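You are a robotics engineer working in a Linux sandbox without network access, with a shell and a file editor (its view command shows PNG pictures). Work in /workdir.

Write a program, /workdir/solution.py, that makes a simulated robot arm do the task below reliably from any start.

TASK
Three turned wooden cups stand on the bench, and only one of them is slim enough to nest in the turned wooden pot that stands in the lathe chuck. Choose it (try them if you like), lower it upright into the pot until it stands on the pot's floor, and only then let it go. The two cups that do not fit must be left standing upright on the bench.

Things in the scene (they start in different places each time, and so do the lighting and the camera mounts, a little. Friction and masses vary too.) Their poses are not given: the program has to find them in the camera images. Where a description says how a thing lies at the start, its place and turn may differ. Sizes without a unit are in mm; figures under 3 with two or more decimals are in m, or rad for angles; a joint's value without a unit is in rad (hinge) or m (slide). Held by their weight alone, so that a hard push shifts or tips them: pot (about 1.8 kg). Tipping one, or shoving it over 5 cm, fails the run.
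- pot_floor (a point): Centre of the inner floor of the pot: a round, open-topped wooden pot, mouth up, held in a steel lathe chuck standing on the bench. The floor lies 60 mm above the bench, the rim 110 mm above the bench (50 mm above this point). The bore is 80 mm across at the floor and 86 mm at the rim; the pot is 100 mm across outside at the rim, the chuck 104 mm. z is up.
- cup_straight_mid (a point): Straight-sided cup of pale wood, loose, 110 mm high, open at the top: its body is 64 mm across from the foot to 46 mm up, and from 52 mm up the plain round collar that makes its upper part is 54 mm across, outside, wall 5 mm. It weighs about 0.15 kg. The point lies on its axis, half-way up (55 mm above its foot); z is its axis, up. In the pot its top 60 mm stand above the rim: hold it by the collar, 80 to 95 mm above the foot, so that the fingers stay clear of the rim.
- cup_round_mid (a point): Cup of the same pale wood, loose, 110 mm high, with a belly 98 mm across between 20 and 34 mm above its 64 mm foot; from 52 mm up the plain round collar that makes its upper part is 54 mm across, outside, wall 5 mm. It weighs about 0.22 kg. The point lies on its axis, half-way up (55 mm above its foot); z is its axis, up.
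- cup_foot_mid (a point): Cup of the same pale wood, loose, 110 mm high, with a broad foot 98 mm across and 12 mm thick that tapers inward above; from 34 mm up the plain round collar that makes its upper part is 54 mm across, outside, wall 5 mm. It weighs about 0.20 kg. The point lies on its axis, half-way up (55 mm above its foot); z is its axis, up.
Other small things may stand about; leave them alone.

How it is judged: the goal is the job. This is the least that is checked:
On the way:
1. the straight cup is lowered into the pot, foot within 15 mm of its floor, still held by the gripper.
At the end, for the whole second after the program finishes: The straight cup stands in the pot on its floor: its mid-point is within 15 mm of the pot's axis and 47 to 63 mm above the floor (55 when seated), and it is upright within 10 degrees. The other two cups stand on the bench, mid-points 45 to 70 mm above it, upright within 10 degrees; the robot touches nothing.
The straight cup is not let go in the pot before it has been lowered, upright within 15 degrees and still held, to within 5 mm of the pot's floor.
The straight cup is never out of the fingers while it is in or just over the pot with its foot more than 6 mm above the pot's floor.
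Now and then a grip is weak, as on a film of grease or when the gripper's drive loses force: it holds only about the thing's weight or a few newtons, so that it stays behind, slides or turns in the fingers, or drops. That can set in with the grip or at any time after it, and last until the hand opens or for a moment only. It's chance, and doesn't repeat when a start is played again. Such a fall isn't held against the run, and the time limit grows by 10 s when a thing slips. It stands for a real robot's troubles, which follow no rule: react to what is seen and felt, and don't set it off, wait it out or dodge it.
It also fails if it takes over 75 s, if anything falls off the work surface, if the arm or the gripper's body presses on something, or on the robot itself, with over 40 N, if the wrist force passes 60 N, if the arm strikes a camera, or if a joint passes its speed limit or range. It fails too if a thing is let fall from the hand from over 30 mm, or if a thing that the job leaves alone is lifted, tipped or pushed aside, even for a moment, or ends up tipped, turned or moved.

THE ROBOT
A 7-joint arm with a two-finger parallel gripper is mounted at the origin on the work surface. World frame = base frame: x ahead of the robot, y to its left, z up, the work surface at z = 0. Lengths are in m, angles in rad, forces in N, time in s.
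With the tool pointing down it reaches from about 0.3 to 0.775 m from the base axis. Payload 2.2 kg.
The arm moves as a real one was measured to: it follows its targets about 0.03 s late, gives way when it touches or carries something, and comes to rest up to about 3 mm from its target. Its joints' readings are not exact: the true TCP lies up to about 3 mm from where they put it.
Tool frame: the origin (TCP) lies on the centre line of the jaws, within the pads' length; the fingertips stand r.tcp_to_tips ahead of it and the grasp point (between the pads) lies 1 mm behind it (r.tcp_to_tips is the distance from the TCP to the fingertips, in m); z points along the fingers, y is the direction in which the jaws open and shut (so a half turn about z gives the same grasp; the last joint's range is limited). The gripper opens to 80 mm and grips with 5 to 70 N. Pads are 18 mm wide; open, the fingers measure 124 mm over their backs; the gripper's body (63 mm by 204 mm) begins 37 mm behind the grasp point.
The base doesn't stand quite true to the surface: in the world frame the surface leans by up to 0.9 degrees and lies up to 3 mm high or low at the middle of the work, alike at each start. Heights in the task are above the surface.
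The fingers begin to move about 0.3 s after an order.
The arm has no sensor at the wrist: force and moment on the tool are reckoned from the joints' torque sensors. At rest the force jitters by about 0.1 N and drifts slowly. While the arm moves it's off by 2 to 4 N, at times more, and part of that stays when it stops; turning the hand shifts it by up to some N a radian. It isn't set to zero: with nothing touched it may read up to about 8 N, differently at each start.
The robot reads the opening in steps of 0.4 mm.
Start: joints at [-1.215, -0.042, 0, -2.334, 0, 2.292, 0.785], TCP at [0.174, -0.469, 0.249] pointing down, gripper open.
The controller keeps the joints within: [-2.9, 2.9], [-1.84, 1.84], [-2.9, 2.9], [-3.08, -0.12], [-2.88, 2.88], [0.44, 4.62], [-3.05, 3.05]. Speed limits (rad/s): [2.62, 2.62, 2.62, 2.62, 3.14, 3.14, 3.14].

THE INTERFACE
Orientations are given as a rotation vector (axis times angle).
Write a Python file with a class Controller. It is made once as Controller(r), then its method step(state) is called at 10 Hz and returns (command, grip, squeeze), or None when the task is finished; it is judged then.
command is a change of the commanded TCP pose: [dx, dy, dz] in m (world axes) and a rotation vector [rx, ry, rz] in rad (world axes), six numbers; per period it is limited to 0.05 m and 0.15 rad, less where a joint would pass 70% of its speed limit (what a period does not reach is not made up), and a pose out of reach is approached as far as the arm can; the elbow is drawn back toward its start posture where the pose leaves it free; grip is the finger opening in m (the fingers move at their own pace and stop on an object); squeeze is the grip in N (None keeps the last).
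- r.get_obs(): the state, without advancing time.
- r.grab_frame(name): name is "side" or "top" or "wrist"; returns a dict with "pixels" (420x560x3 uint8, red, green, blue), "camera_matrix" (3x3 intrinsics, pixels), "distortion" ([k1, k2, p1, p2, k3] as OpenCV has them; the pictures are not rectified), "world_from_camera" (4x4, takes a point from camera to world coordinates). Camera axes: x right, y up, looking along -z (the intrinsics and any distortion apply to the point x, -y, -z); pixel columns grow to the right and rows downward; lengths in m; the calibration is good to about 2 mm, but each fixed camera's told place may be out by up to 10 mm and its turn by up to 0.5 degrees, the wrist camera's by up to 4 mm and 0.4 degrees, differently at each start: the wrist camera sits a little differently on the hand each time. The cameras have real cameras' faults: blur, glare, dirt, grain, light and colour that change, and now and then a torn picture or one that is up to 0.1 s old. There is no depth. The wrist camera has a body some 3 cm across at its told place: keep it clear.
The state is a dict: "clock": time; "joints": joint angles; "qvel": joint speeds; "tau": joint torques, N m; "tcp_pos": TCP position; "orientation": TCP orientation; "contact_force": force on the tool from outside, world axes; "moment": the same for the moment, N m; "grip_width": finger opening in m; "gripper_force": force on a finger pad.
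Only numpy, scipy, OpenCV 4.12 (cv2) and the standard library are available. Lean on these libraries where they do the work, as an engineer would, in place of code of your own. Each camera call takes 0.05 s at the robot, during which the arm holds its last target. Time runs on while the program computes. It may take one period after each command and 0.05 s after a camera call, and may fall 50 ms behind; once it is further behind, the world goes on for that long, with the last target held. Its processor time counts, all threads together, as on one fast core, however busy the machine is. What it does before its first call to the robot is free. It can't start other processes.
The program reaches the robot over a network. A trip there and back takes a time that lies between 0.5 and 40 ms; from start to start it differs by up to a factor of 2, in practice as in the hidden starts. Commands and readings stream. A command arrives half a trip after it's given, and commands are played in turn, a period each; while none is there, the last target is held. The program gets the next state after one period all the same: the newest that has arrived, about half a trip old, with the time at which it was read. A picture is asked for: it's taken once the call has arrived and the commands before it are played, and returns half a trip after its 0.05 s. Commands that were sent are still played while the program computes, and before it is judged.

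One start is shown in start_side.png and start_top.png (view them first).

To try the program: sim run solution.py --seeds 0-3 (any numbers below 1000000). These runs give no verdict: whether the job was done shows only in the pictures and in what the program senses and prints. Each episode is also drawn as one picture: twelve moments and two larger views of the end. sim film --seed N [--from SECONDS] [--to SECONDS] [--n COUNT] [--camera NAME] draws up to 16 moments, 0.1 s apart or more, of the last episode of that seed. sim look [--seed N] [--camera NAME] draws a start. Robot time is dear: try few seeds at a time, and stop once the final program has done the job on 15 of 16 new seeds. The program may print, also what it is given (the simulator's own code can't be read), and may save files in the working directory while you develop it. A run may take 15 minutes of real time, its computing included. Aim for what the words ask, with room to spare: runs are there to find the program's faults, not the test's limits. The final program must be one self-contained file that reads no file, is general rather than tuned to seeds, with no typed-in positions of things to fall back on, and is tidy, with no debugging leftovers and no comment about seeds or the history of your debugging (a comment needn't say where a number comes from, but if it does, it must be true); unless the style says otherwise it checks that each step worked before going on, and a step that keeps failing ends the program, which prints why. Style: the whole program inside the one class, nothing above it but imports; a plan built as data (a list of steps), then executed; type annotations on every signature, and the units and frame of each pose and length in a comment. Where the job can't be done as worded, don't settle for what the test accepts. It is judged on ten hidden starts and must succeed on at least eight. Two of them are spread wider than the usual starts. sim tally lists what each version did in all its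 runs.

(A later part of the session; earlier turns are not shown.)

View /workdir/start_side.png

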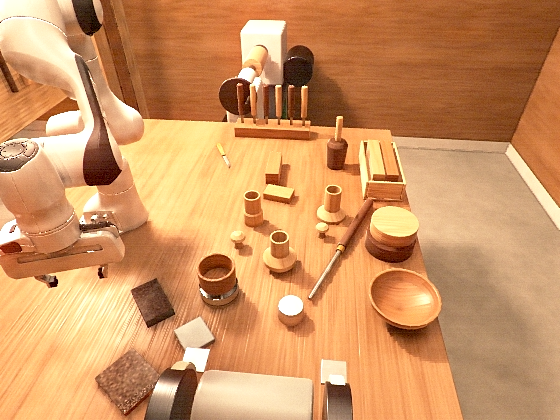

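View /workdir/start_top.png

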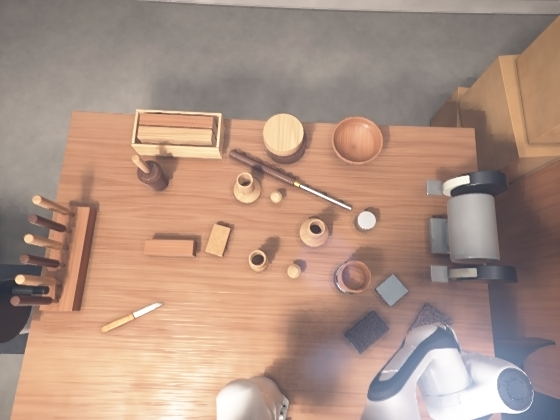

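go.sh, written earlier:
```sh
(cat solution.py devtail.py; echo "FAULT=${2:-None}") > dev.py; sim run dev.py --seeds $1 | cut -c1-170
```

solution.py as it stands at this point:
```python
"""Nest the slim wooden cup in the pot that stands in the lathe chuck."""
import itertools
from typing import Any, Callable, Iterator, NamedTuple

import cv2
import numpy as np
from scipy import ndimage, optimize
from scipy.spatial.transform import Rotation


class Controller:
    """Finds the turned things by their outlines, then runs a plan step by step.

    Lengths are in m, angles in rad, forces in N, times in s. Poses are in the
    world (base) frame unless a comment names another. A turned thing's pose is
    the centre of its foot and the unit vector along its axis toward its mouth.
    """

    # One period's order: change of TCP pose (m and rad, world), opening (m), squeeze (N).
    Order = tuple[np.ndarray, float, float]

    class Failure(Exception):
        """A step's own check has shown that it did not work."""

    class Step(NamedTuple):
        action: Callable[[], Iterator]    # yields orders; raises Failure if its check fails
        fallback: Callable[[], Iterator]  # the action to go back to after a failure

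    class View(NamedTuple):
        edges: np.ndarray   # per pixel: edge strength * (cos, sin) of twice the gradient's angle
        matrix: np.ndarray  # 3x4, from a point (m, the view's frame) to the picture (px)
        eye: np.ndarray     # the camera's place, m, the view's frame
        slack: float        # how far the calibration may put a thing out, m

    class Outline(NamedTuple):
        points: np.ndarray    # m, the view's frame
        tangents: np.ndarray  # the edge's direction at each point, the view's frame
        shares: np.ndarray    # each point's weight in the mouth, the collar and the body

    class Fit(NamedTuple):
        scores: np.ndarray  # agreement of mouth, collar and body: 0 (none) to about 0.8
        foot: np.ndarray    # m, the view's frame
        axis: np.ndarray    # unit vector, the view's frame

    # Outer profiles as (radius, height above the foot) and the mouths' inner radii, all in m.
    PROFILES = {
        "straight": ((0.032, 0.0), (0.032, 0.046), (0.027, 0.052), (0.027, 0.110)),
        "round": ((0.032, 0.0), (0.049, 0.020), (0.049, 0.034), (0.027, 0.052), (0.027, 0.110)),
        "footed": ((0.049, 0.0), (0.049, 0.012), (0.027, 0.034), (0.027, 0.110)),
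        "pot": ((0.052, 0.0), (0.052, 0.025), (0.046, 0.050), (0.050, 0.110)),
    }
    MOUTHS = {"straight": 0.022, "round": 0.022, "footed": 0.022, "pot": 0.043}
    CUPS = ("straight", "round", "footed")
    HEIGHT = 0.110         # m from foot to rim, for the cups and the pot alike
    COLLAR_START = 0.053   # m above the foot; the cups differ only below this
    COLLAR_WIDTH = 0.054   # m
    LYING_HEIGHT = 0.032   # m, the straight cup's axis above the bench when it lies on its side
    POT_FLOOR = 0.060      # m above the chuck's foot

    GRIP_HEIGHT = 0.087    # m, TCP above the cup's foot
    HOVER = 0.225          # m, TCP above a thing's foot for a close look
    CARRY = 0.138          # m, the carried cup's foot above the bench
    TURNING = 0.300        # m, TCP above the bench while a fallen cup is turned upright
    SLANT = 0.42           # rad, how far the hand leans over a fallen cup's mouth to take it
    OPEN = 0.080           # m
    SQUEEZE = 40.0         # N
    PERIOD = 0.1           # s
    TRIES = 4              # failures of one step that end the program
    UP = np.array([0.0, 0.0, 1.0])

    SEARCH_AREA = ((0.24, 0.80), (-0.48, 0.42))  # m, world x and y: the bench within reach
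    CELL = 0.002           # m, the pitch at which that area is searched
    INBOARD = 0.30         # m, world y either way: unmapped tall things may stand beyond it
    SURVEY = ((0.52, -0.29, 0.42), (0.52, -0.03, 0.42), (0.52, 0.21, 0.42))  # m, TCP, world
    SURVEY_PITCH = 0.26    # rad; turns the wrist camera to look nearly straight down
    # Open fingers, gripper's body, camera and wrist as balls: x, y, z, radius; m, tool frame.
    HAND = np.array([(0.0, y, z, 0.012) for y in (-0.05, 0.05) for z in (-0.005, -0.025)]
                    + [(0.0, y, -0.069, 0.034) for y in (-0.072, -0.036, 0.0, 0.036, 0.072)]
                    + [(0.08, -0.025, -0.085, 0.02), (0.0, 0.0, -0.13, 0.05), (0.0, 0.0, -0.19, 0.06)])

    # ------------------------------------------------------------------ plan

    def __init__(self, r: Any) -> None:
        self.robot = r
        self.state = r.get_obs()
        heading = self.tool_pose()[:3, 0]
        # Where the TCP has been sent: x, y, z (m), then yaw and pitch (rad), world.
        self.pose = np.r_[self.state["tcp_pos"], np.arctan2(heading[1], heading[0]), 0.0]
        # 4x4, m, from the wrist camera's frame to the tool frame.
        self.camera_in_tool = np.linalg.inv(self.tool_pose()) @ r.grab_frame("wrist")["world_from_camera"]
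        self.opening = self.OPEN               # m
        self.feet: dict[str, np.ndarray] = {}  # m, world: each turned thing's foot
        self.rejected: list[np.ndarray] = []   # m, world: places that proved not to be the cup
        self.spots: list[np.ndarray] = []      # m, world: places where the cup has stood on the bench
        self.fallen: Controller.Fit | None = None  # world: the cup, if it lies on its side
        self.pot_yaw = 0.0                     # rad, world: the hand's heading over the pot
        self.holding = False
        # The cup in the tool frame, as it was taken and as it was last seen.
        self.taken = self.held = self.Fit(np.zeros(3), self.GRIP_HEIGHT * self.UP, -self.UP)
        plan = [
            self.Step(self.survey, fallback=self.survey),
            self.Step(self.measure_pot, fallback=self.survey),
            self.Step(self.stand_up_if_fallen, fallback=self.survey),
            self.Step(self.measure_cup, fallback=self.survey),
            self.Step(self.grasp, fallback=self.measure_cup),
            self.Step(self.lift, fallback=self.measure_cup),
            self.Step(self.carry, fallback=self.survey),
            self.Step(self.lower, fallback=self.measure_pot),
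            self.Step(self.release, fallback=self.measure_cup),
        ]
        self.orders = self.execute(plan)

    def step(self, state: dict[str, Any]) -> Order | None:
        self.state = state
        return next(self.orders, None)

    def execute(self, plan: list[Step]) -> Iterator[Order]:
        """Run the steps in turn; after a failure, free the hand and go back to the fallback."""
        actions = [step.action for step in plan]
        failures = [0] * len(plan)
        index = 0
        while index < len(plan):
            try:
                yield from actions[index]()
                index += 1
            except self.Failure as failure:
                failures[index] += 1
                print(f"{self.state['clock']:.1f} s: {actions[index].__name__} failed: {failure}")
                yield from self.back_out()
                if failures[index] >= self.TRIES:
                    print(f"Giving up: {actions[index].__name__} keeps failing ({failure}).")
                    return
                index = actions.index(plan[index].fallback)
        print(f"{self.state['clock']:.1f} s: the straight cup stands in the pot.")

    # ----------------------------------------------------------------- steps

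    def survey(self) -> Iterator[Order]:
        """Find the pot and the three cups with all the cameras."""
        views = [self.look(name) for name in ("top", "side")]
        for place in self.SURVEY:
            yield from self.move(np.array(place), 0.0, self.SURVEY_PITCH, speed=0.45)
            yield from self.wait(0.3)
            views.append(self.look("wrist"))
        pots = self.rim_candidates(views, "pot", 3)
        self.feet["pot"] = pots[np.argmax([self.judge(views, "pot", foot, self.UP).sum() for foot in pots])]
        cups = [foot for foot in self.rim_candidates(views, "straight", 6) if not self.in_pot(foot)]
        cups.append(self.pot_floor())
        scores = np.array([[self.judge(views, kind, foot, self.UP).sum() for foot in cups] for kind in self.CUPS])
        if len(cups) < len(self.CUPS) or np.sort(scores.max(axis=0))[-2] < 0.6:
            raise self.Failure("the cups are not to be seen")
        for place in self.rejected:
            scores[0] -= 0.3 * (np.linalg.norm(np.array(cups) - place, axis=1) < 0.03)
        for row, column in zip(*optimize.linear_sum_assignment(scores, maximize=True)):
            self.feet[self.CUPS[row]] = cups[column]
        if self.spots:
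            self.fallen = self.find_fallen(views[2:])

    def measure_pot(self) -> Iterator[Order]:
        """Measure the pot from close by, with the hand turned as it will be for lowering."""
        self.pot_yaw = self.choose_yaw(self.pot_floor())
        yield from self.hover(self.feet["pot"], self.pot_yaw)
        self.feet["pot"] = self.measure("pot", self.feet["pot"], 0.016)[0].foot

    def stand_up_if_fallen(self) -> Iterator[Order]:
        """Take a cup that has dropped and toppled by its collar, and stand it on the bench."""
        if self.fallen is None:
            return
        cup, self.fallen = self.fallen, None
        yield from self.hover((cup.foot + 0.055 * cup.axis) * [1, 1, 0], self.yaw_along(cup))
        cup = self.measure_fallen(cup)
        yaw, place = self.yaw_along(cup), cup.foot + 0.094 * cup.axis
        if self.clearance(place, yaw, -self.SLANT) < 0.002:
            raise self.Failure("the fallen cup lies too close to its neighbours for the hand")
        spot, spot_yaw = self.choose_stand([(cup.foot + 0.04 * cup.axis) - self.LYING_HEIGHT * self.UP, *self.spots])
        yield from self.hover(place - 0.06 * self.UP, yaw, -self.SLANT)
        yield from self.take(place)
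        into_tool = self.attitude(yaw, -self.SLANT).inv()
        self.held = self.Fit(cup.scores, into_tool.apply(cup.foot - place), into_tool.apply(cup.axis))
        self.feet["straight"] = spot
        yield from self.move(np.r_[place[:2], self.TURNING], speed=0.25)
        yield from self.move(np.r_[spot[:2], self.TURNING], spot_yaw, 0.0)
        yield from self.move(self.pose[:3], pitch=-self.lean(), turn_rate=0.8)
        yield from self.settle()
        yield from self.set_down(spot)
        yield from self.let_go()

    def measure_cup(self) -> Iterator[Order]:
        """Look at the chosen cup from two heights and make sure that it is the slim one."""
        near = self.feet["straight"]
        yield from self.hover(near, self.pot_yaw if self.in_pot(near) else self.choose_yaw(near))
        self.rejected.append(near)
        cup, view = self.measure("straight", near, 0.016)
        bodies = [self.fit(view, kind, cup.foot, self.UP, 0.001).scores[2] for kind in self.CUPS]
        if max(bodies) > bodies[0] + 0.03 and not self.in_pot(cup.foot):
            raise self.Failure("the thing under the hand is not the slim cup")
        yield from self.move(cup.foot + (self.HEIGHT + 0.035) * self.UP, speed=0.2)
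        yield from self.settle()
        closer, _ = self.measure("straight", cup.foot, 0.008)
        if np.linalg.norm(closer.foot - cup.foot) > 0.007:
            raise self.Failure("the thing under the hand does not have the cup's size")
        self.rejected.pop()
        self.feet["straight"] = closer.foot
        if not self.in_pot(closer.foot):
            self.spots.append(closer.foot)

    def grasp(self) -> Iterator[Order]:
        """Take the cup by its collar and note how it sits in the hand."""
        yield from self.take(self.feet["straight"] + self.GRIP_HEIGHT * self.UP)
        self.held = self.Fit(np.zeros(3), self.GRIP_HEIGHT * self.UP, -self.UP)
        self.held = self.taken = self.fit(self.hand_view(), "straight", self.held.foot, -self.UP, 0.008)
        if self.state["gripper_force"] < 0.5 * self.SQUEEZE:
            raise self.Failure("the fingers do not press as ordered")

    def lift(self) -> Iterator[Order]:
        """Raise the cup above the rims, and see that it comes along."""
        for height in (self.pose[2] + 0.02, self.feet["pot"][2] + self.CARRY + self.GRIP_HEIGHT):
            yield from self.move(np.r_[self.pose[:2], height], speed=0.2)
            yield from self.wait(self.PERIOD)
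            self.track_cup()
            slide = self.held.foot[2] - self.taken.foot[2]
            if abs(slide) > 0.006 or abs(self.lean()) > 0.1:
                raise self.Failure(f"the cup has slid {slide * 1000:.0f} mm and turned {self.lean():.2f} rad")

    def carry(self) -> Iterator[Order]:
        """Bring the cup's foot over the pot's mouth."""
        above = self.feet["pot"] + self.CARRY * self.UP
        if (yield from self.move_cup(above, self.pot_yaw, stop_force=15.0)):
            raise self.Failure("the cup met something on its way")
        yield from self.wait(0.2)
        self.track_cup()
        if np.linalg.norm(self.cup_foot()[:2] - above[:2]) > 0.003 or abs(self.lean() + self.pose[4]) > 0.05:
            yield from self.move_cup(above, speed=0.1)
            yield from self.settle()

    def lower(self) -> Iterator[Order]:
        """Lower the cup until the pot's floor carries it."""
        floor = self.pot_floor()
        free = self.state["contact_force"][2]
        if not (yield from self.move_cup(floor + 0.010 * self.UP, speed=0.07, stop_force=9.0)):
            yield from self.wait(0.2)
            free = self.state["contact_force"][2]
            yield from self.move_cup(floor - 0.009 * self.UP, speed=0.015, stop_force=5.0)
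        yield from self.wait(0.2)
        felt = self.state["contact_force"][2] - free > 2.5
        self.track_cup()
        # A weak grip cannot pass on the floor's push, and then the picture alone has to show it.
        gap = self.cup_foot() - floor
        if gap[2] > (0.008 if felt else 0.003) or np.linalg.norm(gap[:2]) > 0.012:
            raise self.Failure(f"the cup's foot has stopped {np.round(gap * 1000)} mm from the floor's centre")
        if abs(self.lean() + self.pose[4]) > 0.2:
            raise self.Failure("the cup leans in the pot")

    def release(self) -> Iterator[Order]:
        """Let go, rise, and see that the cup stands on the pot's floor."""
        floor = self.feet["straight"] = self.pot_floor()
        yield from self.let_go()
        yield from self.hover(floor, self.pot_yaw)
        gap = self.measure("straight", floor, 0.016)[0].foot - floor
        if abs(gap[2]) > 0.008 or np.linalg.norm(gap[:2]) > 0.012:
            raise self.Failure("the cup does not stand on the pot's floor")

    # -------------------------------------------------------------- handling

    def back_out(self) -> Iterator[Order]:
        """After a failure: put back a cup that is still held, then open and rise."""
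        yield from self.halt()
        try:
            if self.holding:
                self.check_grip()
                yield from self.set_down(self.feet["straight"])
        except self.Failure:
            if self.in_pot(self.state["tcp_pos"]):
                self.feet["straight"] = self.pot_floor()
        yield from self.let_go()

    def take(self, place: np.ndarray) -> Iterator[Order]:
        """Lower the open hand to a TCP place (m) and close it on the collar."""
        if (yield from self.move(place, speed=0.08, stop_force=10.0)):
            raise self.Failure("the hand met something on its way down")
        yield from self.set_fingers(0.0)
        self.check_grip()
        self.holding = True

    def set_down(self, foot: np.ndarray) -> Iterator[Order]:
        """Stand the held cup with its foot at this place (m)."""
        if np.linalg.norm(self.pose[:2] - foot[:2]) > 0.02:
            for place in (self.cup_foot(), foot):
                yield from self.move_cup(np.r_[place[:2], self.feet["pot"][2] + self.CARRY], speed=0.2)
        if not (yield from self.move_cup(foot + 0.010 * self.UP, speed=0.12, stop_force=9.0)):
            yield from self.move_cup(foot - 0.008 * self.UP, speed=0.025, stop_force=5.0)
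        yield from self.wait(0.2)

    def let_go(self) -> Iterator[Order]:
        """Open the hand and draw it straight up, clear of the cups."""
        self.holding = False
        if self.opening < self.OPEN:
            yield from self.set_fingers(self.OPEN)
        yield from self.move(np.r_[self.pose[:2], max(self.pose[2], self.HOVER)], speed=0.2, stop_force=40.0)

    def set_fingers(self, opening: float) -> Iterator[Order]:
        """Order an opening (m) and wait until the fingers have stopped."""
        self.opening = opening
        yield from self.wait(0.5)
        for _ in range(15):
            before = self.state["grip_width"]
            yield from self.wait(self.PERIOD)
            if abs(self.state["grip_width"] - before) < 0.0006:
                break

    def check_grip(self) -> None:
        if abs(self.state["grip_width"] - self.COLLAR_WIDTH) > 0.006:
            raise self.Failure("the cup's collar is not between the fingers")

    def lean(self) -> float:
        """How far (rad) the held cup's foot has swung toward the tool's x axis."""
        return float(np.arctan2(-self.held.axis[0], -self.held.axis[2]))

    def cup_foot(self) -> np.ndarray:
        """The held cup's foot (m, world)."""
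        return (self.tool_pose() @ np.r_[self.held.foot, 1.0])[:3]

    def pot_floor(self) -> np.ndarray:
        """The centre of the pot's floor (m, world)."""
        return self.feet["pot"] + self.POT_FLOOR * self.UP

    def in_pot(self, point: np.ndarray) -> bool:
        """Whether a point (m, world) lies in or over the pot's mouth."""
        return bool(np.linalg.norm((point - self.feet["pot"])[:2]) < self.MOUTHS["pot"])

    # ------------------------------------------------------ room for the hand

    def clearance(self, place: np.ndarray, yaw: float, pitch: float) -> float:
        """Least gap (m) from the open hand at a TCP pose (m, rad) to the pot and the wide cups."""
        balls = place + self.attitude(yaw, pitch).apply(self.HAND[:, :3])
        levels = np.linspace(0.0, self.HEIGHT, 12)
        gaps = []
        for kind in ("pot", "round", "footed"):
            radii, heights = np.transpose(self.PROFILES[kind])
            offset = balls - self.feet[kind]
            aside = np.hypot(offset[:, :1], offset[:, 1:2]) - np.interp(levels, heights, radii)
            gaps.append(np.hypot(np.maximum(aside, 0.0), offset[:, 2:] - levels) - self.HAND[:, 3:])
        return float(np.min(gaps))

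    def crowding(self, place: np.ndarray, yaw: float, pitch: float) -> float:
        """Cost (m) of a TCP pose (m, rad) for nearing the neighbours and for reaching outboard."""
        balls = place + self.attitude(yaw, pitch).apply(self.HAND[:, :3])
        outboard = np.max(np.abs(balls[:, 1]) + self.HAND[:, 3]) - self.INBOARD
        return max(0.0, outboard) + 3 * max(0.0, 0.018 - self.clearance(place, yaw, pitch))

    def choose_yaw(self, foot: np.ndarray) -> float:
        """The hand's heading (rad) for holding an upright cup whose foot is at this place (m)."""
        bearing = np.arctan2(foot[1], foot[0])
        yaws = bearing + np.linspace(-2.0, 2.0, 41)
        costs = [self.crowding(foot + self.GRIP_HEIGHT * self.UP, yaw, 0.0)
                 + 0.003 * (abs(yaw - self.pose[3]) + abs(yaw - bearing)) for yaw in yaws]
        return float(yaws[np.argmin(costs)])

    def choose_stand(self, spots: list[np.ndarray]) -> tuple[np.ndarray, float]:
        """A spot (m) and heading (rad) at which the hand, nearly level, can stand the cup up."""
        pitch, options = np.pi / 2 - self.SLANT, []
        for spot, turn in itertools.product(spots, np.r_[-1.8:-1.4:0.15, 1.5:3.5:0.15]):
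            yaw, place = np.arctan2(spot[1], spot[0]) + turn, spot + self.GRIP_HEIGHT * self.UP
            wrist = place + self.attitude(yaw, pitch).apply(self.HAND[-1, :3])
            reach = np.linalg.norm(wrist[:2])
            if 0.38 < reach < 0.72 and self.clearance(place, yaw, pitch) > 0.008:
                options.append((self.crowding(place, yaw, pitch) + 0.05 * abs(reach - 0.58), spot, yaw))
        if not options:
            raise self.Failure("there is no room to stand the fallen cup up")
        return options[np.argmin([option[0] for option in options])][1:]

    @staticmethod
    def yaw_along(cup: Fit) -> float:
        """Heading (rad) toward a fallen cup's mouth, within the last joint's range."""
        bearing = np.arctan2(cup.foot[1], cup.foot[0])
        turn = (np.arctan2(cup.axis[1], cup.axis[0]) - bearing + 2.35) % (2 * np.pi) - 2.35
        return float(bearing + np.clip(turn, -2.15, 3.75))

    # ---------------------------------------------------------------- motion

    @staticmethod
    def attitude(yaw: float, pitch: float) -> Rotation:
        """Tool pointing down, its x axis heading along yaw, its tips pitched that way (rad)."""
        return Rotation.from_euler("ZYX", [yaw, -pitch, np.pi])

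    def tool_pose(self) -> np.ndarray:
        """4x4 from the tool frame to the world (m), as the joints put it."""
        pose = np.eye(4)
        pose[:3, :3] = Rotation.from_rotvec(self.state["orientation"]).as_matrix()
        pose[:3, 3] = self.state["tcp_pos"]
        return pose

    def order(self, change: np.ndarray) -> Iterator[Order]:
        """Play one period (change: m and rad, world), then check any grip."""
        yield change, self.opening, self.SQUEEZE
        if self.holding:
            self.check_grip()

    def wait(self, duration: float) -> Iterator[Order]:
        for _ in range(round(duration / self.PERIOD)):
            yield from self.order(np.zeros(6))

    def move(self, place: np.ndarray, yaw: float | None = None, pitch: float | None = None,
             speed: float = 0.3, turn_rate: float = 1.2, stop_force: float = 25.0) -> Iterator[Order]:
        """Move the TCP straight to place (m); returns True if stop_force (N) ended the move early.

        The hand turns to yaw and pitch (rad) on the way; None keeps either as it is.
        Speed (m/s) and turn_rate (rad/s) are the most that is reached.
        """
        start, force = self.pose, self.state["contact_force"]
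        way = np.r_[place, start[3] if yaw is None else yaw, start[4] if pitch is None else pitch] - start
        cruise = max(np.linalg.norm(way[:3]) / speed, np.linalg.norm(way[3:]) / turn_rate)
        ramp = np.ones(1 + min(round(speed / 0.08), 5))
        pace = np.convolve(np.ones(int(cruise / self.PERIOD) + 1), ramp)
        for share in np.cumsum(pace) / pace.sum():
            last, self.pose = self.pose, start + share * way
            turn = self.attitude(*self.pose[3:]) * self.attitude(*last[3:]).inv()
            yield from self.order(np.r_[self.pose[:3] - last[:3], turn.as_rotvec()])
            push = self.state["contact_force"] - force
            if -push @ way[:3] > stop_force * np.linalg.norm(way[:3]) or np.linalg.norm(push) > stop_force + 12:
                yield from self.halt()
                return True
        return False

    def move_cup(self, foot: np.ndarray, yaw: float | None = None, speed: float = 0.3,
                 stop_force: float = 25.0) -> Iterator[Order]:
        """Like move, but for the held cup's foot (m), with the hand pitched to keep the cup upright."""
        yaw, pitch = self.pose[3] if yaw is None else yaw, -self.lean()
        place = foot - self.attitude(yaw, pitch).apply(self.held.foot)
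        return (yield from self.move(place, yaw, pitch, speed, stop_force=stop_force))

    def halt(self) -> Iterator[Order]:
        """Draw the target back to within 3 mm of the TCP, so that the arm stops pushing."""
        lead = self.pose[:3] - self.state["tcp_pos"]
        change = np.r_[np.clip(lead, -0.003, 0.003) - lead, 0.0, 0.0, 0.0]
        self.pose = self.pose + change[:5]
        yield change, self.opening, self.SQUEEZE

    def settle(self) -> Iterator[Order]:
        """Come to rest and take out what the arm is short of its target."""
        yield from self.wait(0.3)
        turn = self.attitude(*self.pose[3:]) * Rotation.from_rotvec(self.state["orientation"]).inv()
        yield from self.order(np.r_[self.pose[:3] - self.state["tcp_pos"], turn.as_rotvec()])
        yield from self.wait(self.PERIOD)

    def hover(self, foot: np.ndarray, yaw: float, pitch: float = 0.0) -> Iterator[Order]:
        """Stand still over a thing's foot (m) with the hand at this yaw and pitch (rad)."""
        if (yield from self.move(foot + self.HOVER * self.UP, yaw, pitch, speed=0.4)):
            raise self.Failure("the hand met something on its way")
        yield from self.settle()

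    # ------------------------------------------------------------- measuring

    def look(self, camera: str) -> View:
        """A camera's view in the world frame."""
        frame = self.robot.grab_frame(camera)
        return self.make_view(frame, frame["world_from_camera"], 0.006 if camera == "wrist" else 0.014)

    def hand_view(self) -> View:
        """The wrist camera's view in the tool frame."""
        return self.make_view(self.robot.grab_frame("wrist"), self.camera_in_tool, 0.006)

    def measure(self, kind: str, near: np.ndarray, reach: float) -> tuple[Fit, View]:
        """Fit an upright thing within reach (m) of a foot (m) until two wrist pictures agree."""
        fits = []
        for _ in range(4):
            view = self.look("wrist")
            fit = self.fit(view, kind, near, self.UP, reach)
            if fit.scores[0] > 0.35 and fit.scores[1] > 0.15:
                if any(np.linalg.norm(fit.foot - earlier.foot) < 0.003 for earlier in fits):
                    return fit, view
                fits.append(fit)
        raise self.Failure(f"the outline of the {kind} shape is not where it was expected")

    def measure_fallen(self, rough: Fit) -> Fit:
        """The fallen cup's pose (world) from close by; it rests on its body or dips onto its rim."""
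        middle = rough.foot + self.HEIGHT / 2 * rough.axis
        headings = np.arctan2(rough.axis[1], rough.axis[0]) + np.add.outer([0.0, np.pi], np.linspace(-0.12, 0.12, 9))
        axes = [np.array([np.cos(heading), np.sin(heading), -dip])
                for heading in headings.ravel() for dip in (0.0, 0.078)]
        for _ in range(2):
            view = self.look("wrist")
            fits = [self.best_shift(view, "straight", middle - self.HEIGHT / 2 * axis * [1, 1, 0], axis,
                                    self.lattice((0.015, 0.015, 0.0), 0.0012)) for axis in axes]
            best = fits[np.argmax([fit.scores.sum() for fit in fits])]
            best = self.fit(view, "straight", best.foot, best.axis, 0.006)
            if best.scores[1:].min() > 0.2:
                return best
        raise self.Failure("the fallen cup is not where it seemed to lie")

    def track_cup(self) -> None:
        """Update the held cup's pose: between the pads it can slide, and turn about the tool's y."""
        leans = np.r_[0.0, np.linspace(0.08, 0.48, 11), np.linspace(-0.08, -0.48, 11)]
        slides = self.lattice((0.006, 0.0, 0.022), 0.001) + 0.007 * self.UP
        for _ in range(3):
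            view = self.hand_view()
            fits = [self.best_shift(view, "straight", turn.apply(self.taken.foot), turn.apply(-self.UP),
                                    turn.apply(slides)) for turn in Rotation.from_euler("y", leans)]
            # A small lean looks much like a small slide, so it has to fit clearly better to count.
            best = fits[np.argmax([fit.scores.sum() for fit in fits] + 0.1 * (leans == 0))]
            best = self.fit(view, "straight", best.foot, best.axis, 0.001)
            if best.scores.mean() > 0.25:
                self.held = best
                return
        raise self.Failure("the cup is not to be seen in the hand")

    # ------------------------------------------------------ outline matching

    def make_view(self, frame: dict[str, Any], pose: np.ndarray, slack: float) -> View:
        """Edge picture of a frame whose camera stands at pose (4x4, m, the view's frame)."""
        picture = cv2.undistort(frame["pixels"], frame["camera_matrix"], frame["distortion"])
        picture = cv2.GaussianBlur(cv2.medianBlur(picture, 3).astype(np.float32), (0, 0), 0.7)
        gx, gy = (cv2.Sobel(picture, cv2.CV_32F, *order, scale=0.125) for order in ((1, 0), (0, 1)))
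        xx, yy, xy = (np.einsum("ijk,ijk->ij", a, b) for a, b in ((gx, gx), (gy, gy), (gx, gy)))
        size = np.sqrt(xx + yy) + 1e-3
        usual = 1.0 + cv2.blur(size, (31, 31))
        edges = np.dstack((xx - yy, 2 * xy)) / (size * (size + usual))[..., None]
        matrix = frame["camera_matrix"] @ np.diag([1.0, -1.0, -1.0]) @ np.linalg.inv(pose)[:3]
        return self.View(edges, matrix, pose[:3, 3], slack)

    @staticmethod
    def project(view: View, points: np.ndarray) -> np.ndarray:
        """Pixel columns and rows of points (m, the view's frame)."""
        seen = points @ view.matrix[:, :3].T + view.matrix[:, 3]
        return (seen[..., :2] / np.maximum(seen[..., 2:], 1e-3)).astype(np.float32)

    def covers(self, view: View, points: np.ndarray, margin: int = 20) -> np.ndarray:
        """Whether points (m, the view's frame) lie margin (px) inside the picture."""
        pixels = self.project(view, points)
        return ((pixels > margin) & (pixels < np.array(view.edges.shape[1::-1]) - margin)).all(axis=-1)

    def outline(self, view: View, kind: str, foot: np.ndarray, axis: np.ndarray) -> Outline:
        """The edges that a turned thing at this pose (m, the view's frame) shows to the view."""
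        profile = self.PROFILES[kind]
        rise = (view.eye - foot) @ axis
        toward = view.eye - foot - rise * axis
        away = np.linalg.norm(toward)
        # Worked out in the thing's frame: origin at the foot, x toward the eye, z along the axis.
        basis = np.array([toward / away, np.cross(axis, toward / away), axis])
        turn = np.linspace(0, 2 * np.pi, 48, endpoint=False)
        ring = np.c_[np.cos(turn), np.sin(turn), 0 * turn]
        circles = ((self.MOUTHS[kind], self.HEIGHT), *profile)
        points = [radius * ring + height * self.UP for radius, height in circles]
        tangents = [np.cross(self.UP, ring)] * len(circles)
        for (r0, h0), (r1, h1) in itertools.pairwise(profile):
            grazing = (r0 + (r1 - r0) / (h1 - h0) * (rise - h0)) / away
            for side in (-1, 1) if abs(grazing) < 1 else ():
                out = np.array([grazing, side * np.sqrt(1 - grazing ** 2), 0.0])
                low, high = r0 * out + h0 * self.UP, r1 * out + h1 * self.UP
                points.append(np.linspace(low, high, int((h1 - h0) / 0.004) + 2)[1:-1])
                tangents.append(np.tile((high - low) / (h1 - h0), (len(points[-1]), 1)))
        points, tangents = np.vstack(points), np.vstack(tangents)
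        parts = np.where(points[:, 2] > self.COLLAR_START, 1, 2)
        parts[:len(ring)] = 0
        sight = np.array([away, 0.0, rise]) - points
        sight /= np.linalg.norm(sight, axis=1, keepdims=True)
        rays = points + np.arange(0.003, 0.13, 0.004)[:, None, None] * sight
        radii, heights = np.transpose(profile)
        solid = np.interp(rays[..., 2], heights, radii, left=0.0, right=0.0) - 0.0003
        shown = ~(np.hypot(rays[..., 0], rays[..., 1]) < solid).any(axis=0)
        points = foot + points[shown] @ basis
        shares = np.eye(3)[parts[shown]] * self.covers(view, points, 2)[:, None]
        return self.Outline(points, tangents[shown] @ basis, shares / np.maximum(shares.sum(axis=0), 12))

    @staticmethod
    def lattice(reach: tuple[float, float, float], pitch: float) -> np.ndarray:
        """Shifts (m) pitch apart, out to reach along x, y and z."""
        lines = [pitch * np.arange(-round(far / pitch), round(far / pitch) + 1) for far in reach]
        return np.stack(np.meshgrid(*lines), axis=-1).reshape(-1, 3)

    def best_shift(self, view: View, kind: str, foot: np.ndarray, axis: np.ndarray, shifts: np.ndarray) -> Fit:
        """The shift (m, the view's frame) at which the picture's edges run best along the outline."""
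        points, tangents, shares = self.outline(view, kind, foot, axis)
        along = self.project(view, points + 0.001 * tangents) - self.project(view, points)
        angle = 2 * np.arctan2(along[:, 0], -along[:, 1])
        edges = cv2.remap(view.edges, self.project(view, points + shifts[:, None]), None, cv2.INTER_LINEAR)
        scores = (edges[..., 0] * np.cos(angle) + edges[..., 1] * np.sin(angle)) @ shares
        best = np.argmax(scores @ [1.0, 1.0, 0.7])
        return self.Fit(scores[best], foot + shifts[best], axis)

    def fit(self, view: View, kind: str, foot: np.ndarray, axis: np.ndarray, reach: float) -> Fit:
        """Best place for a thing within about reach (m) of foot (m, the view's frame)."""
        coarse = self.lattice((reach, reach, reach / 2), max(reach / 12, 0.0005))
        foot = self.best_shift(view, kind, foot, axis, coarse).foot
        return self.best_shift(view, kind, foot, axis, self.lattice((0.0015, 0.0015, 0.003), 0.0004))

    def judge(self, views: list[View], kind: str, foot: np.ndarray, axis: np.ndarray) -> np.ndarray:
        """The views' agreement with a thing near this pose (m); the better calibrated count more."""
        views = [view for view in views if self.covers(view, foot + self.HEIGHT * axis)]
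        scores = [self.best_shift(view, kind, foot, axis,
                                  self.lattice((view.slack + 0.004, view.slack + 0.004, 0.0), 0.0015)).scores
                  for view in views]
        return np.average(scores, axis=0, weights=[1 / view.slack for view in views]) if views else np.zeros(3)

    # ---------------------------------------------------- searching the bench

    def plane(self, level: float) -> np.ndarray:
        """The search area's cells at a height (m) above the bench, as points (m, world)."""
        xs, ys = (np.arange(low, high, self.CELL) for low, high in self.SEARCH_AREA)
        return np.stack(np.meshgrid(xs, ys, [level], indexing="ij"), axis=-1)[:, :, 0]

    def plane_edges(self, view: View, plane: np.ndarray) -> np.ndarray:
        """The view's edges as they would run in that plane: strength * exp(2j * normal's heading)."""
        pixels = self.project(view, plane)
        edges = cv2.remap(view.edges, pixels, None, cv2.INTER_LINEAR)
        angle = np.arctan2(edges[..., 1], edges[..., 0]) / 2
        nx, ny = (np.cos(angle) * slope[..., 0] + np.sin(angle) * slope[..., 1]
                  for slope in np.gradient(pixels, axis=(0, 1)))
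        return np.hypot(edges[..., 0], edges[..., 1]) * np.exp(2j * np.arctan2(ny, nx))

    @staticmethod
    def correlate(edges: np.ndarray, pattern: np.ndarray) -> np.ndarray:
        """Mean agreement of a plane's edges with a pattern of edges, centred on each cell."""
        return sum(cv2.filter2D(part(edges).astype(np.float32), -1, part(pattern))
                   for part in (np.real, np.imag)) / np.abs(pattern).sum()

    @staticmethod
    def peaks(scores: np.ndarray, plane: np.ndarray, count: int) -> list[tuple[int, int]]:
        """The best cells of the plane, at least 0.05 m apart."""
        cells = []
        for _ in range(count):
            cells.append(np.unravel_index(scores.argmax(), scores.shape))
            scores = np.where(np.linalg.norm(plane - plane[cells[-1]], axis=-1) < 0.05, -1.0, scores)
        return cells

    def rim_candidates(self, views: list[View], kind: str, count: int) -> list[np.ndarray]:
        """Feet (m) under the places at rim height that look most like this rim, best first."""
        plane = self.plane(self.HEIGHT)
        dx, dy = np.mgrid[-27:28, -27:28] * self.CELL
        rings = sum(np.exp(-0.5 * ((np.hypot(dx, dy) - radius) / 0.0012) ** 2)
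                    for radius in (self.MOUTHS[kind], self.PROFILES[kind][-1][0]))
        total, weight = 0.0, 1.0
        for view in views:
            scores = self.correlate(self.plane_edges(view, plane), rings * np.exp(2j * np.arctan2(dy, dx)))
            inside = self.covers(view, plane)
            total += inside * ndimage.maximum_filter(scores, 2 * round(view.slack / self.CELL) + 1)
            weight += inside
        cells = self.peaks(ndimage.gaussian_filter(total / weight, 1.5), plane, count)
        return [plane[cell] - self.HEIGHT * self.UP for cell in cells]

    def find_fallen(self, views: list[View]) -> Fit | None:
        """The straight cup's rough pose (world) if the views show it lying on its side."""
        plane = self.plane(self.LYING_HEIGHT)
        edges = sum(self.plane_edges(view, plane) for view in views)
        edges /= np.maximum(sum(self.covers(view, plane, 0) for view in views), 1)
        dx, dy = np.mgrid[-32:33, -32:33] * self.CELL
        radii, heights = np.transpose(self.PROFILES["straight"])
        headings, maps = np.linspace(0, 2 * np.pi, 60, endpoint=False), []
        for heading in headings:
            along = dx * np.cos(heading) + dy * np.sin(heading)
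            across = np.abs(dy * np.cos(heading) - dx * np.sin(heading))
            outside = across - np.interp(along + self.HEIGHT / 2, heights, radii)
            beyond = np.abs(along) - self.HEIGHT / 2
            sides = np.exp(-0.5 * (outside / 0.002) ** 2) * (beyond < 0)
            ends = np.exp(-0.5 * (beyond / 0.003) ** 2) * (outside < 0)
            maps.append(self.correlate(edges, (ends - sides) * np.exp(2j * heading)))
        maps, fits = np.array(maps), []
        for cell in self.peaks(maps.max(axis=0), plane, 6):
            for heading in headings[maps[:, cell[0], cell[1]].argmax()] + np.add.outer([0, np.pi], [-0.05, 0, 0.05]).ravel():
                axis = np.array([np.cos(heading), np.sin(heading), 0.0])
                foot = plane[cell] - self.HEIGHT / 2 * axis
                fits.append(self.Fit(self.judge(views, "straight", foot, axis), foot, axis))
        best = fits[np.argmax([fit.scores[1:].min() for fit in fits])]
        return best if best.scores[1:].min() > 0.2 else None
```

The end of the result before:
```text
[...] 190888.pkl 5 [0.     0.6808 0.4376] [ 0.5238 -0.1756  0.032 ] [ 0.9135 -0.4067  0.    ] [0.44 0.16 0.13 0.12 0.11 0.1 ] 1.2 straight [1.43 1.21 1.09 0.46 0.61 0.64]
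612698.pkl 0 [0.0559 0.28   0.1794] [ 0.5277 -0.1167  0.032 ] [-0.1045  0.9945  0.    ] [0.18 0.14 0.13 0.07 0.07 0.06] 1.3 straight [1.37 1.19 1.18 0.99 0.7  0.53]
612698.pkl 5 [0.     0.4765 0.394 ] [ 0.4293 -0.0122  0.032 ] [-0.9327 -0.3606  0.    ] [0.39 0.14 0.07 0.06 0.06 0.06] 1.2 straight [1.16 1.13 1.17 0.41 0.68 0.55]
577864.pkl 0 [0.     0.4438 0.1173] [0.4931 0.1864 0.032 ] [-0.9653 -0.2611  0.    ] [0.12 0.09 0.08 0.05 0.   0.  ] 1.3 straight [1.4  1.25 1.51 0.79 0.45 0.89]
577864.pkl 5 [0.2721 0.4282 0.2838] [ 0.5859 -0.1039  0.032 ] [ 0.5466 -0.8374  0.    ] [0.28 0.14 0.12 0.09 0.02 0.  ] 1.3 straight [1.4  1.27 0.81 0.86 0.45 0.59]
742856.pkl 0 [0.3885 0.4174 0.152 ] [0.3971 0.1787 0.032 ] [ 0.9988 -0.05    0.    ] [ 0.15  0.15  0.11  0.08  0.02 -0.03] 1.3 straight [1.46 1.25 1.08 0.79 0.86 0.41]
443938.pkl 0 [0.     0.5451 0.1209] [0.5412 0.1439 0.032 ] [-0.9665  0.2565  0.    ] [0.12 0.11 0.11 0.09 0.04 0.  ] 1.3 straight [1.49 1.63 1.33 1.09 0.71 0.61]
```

```bash
cd /workdir; python3 - <<'E'
s=open('solution.py').read()
def sub(a,b):
    global s
    assert s.count(a)==1,a; s=s.replace(a,b)
sub('''        for row, column in zip(*optimize.linear_sum_assignment(scores, maximize=True)):
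            self.feet[self.CUPS[row]] = cups[column]
        if self.spots:
''','''        _, columns = optimize.linear_sum_assignment(scores, maximize=True)
        self.feet.update({kind: cups[column] for kind, column in zip(self.CUPS, columns)})
        # Once the cup has been handled, a poor match may mean that it no longer stands.
        if self.spots and scores[0, columns[0]] < 1.35:
''')
sub('''        cup = self.measure_fallen(cup)
''','''        cup = self.measure_fallen(cup)
        if cup is None:
            return
''')
sub("def measure_fallen(self, rough: Fit) -> Fit:","def measure_fallen(self, rough: Fit) -> Fit | None:")
sub('''            if best.scores[1:].min() > 0.2:
                return best
        raise self.Failure("the fallen cup is not where it seemed to lie")''','''            if best.scores[1:].min() > 0.25:
                return best
        return None''')
sub("return best if best.scores[1:].min() > 0.2 else None","return best if best.scores[1:].min() > 0.17 else None")
open('solution.py','w').write(s)
open('devtail.py','a').write('''    def measure_fallen(s, a):
        f=super().measure_fallen(a); print('   fallen', a, f)
        if f: s.fits.append((len(s.frames)-1,'w','straight',tuple(f))); print('   clearance', s.clearance(f.foot+.094*f.axis, s.yaw_along(f), -s.SLANT))
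        return f
    def choose_stand(s, a):
        o=super().choose_stand(a); print('   stand', o); return o
    def set_down(s, a):
        print('   setdown from', s.pose, s.state['tcp_pos'], s.state['joints']); yield from super().set_down(a); print('   down', s.pose, s.state['tcp_pos'], s.state['joints'], s.state['contact_force'])
''')
E
sed -i 's/cut -c1-170/cut -c1-240/' go.sh; sh go.sh 12-14 "('carry',3)" | grep -v " hand \["
```

```text
seed 12: stopped at 75.00 s: out of time (75.0 s, 6.92 s of it while the program computed)
  peaks (forces smoothed over 0.04 s; joint_speed as a share of its limit): {'wrist_N': 20.59, 'joint_speed': 0.76}
  printed:
    [0.1] survey
    [5.0] measure_pot
       measure pot [0.6802 0.5234 0.4138] [0.4809 0.1072 0.0036] moved [ 0.0009 -0.0008  0.0036] yaw 0.02
    [7.2] stand_up_if_fallen
    [7.2] measure_cup
       measure straight [0.689  0.4842 0.4366] [ 0.526 -0.124  0.   ] moved [0. 0. 0.] yaw -0.23
       measure straight [0.5459 0.5207 0.3671] [ 0.5256 -0.1244  0.0012] moved [-0.0004 -0.0004  0.0012] yaw -0.23
    [10.5] grasp
    [12.4] lift
    [14.1] carry
       forced open 14.4417 [ 0.5242 -0.1144  0.2274]
       forced open 14.5417 [ 0.5216 -0.0985  0.2274]
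    15.1 s: carry failed: the cup's collar is not between the fingers
    [16.8] survey
    [21.7] measure_pot
       measure pot [0.6683 0.514  0.4385] [0.4811 0.1075 0.0039] moved [-0.0009 -0.0005  0.0039] yaw 0.02
    [24.6] stand_up_if_fallen
    [24.6] measure_cup
       measure straight [0.4106 0.3073 0.3042] [ 0.6389 -0.3029 -0.0112] moved [ 0.0109  0.0131 -0.0112] yaw 1.23
    28.4 s: measure_cup failed: the outline of the straight shape is not where it was expected
    [29.7] survey
    [34.7] measure_pot
       measure pot [0.6608 0.5191 0.4042] [0.4811 0.1075 0.0039] moved [ 0.0031 -0.0005  0.0039] yaw 0.02
    [37.3] stand_up_if_fallen
       fallen Fit(scores=array([0.    , 0.4334, 0.321 ]), foot=array([ 0.4528, -0.0395,  0.032 ]), axis=array([-0.7786, -0.6275,  0.    ])) Fit(scores=array([0.4547, 0.4159, 0.2619]), foot=array([ 0.4588, -0.0382,  0.033 ]), axis=array([-0.
       clearance 0.13770768834415603
       stand (array([ 0.4277, -0.0633,  0.001 ]), np.float64(2.4030868094270965))
    45.4 s: stand_up_if_fallen failed: the hand met something on its way down
    [46.6] survey
    [53.7] measure_pot
       measure pot [0.6828 0.5051 0.4084] [0.4809 0.1072 0.0036] moved [ 0.0009 -0.0008  0.0036] yaw 0.02
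    [56.8] stand_up_if_fallen
       fallen Fit(scores=array([0.    , 0.3996, 0.3333]), foot=array([ 0.4528, -0.0395,  0.032 ]), axis=array([-0.7786, -0.6275,  0.    ])) Fit(scores=array([0.4611, 0.4133, 0.2591]), foot=array([ 0.4588, -0.0382,  0.033 ]), axis=array([-0.
       clearance 0.13741296452082072
       stand (array([ 0.4277, -0.0633,  0.001 ]), np.float64(2.4030868094270965))
    64.6 s: stand_up_if_fallen failed: the hand met something on its way down
    [65.8] survey
    data/r_1799217257362713122.pkl {'pot': array([0.4809, 0.1072, 0.0036]), 'straight': array([ 0.63 , -0.316,  0.   ]), 'round': array([0.624, 0.202, 0.   ]), 'footed': array([ 0.678, -0.086,  0.   ])}
    [72.9] measure_pot
seed 13: ran (57.31 s, 3.11 s of it while the program computed)
  peaks (forces smoothed over 0.04 s; joint_speed as a share of its limit): {'wrist_N': 4.99, 'joint_speed': 0.46}
  printed:
    [0.1] survey
    [5.0] measure_pot
       measure pot [0.6288 0.4264 0.4524] [ 0.4597 -0.1344  0.0012] moved [-0.0023 -0.0004  0.0012] yaw -0.28
    [7.6] stand_up_if_fallen
    [7.6] measure_cup
       measure straight [0.733  0.545  0.4059] [ 0.5909 -0.2173 -0.0017] moved [-0.0031  0.0027 -0.0017] yaw -0.95
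       measure straight [0.6213 0.555  0.4568] [ 0.5905 -0.2173 -0.0004] moved [-0.0004  0.      0.0013] yaw -0.95
    [10.9] grasp
    [12.9] lift
    [14.5] carry
       forced open 14.8417 [ 0.5841 -0.2122  0.2245]
       forced open 14.9417 [ 0.573  -0.2048  0.2247]
    15.5 s: carry failed: the cup's collar is not between the fingers
    [17.2] survey
    [21.7] measure_pot
       measure pot [0.6343 0.4157 0.4492] [ 0.4597 -0.1344  0.0013] moved [-0.0023 -0.0004  0.0013] yaw -0.28
    [24.8] stand_up_if_fallen
       fallen Fit(scores=array([0.    , 0.6825, 0.4116]), foot=array([ 0.5571, -0.1809,  0.032 ]), axis=array([ 0.8899, -0.4561,  0.    ])) Fit(scores=array([0.7033, 0.6407, 0.4757]), foot=array([ 0.5508, -0.1759,  0.03  ]), axis=array([ 0.
       clearance 0.13647552563928758
       stand (array([ 0.5859, -0.1952, -0.0051]), np.float64(-2.1215567986326644))
       setdown from [ 0.5859 -0.1952  0.3    -2.1216  1.2286] [ 0.5857 -0.195   0.2997] [ 0.241   0.6316 -0.3346 -1.5015 -0.8443  1.4181  2.9898]
       down [ 0.5859 -0.1952  0.0902 -2.1216  1.2286] [ 0.5859 -0.1953  0.0921] [ 0.4567  1.0968 -0.6631 -1.4583 -0.459   1.7303  3.0448] [ 0.9459  6.9024 -0.3801]
    [41.3] measure_cup
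       measure straight [0.7599 0.5531 0.3384] [ 0.5895 -0.1917 -0.0014] moved [0.0036 0.0035 0.0037] yaw -1.52
       measure straight [0.6821 0.5464 0.3927] [ 0.5891 -0.1913 -0.0005] moved [-0.0004  0.0004  0.0009] yaw -1.52
    [44.9] grasp
    [46.8] lift
    [48.4] carry
    [50.2] lower
    [52.9] release
       measure straight [0.6513 0.5316 0.5305] [ 0.4601 -0.1348  0.0599] moved [ 0.0004 -0.0004 -0.0015] yaw -0.28
    55.7 s: the straight cup stands in the pot.
    data/r_1799217231338008878.pkl {'pot': array([ 0.4597, -0.1344,  0.0013]), 'straight': array([ 0.4597, -0.1344,  0.0613]), 'round': array([0.59 , 0.142, 0.   ]), 'footed': array([0.584, 0.286, 0.   ])}
seed 14: ran (61.33 s, 3.94 s of it while the program computed)
  peaks (forces smoothed over 0.04 s; joint_speed as a share of its limit): {'wrist_N': 6.12, 'joint_speed': 0.63}
  printed:
    [0.1] survey
    [5.0] measure_pot
       measure pot [0.5863 0.3171 0.362 ] [ 0.4497 -0.2417 -0.0013] moved [-0.0023 -0.0017 -0.0013] yaw 1.21
    [8.0] stand_up_if_fallen
    [8.0] measure_cup
       measure straight [0.6966 0.5561 0.446 ] [0.5467 0.0971 0.0008] moved [-0.0013 -0.0009  0.0008] yaw 0.18
       measure straight [0.614  0.4754 0.4232] [0.5464 0.0968 0.0019] moved [-0.0003 -0.0003  0.0011] yaw 0.18
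    [11.4] grasp
    [13.3] lift
    [14.9] carry
       forced open 15.3083 [0.5439 0.0876 0.2221]
       forced open 15.4083 [0.5399 0.0718 0.2222]
    16.0 s: carry failed: the cup's collar is not between the fingers
    [17.7] survey
    [22.3] measure_pot
       measure pot [0.6016 0.2854 0.3566] [ 0.4499 -0.2419 -0.002 ] moved [-0.0021 -0.0019 -0.002 ] yaw 1.21
    [25.9] stand_up_if_fallen
       fallen Fit(scores=array([0.    , 0.4501, 0.2938]), foot=array([ 0.5392, -0.1435,  0.032 ]), axis=array([ 0.7786, -0.6275,  0.    ])) Fit(scores=array([0.5355, 0.427 , 0.2936]), foot=array([ 0.5348, -0.1414,  0.031 ]), axis=array([ 0.
       clearance 0.059460391961613804
       stand (array([ 0.5666, -0.1655, -0.0041]), np.float64(-1.7842352609128111))
       setdown from [ 0.5666 -0.1655  0.3    -1.7842  1.2286] [ 0.5666 -0.1645  0.2999] [ 0.2748  0.3668 -0.2588 -1.893  -1.0814  1.6576  3.0444]
       down [ 0.5666 -0.1655  0.0891 -1.7842  1.2286] [ 0.5667 -0.1656  0.0921] [ 0.772   1.0227 -0.8564 -1.8659 -0.5439  2.1454  3.0465] [0.0433 0.666  4.3321]
    [43.6] measure_cup
       measure straight [0.7    0.5536 0.5051] [ 0.5706 -0.1602 -0.0019] moved [0.004  0.0053 0.0023] yaw -1.78
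       measure straight [0.5649 0.5771 0.4786] [ 0.57   -0.1602 -0.0009] moved [-0.0007  0.      0.0009] yaw -1.78
    [47.1] grasp
    [49.1] lift
    [50.9] carry
    [54.2] lower
    [56.8] release
       measure straight [0.7374 0.5657 0.48  ] [ 0.4499 -0.2423  0.0585] moved [ 0.     -0.0004  0.0005] yaw 1.21
    59.7 s: the straight cup stands in the pot.
    data/r_1799217237477979253.pkl {'pot': array([ 0.4499, -0.2419, -0.002 ]), 'straight': array([ 0.4499, -0.2419,  0.058 ]), 'round': array([ 0.698, -0.024,  0.   ]), 'footed': array([0.432, 0.012, 0.   ])}
seed 12 drawn, picture: /workdir/pics/film_41_12.png
seed 13 drawn, picture: /workdir/pics/film_41_13.png
seed 14 drawn, picture: /workdir/pics/film_41_14.png
3 run
```

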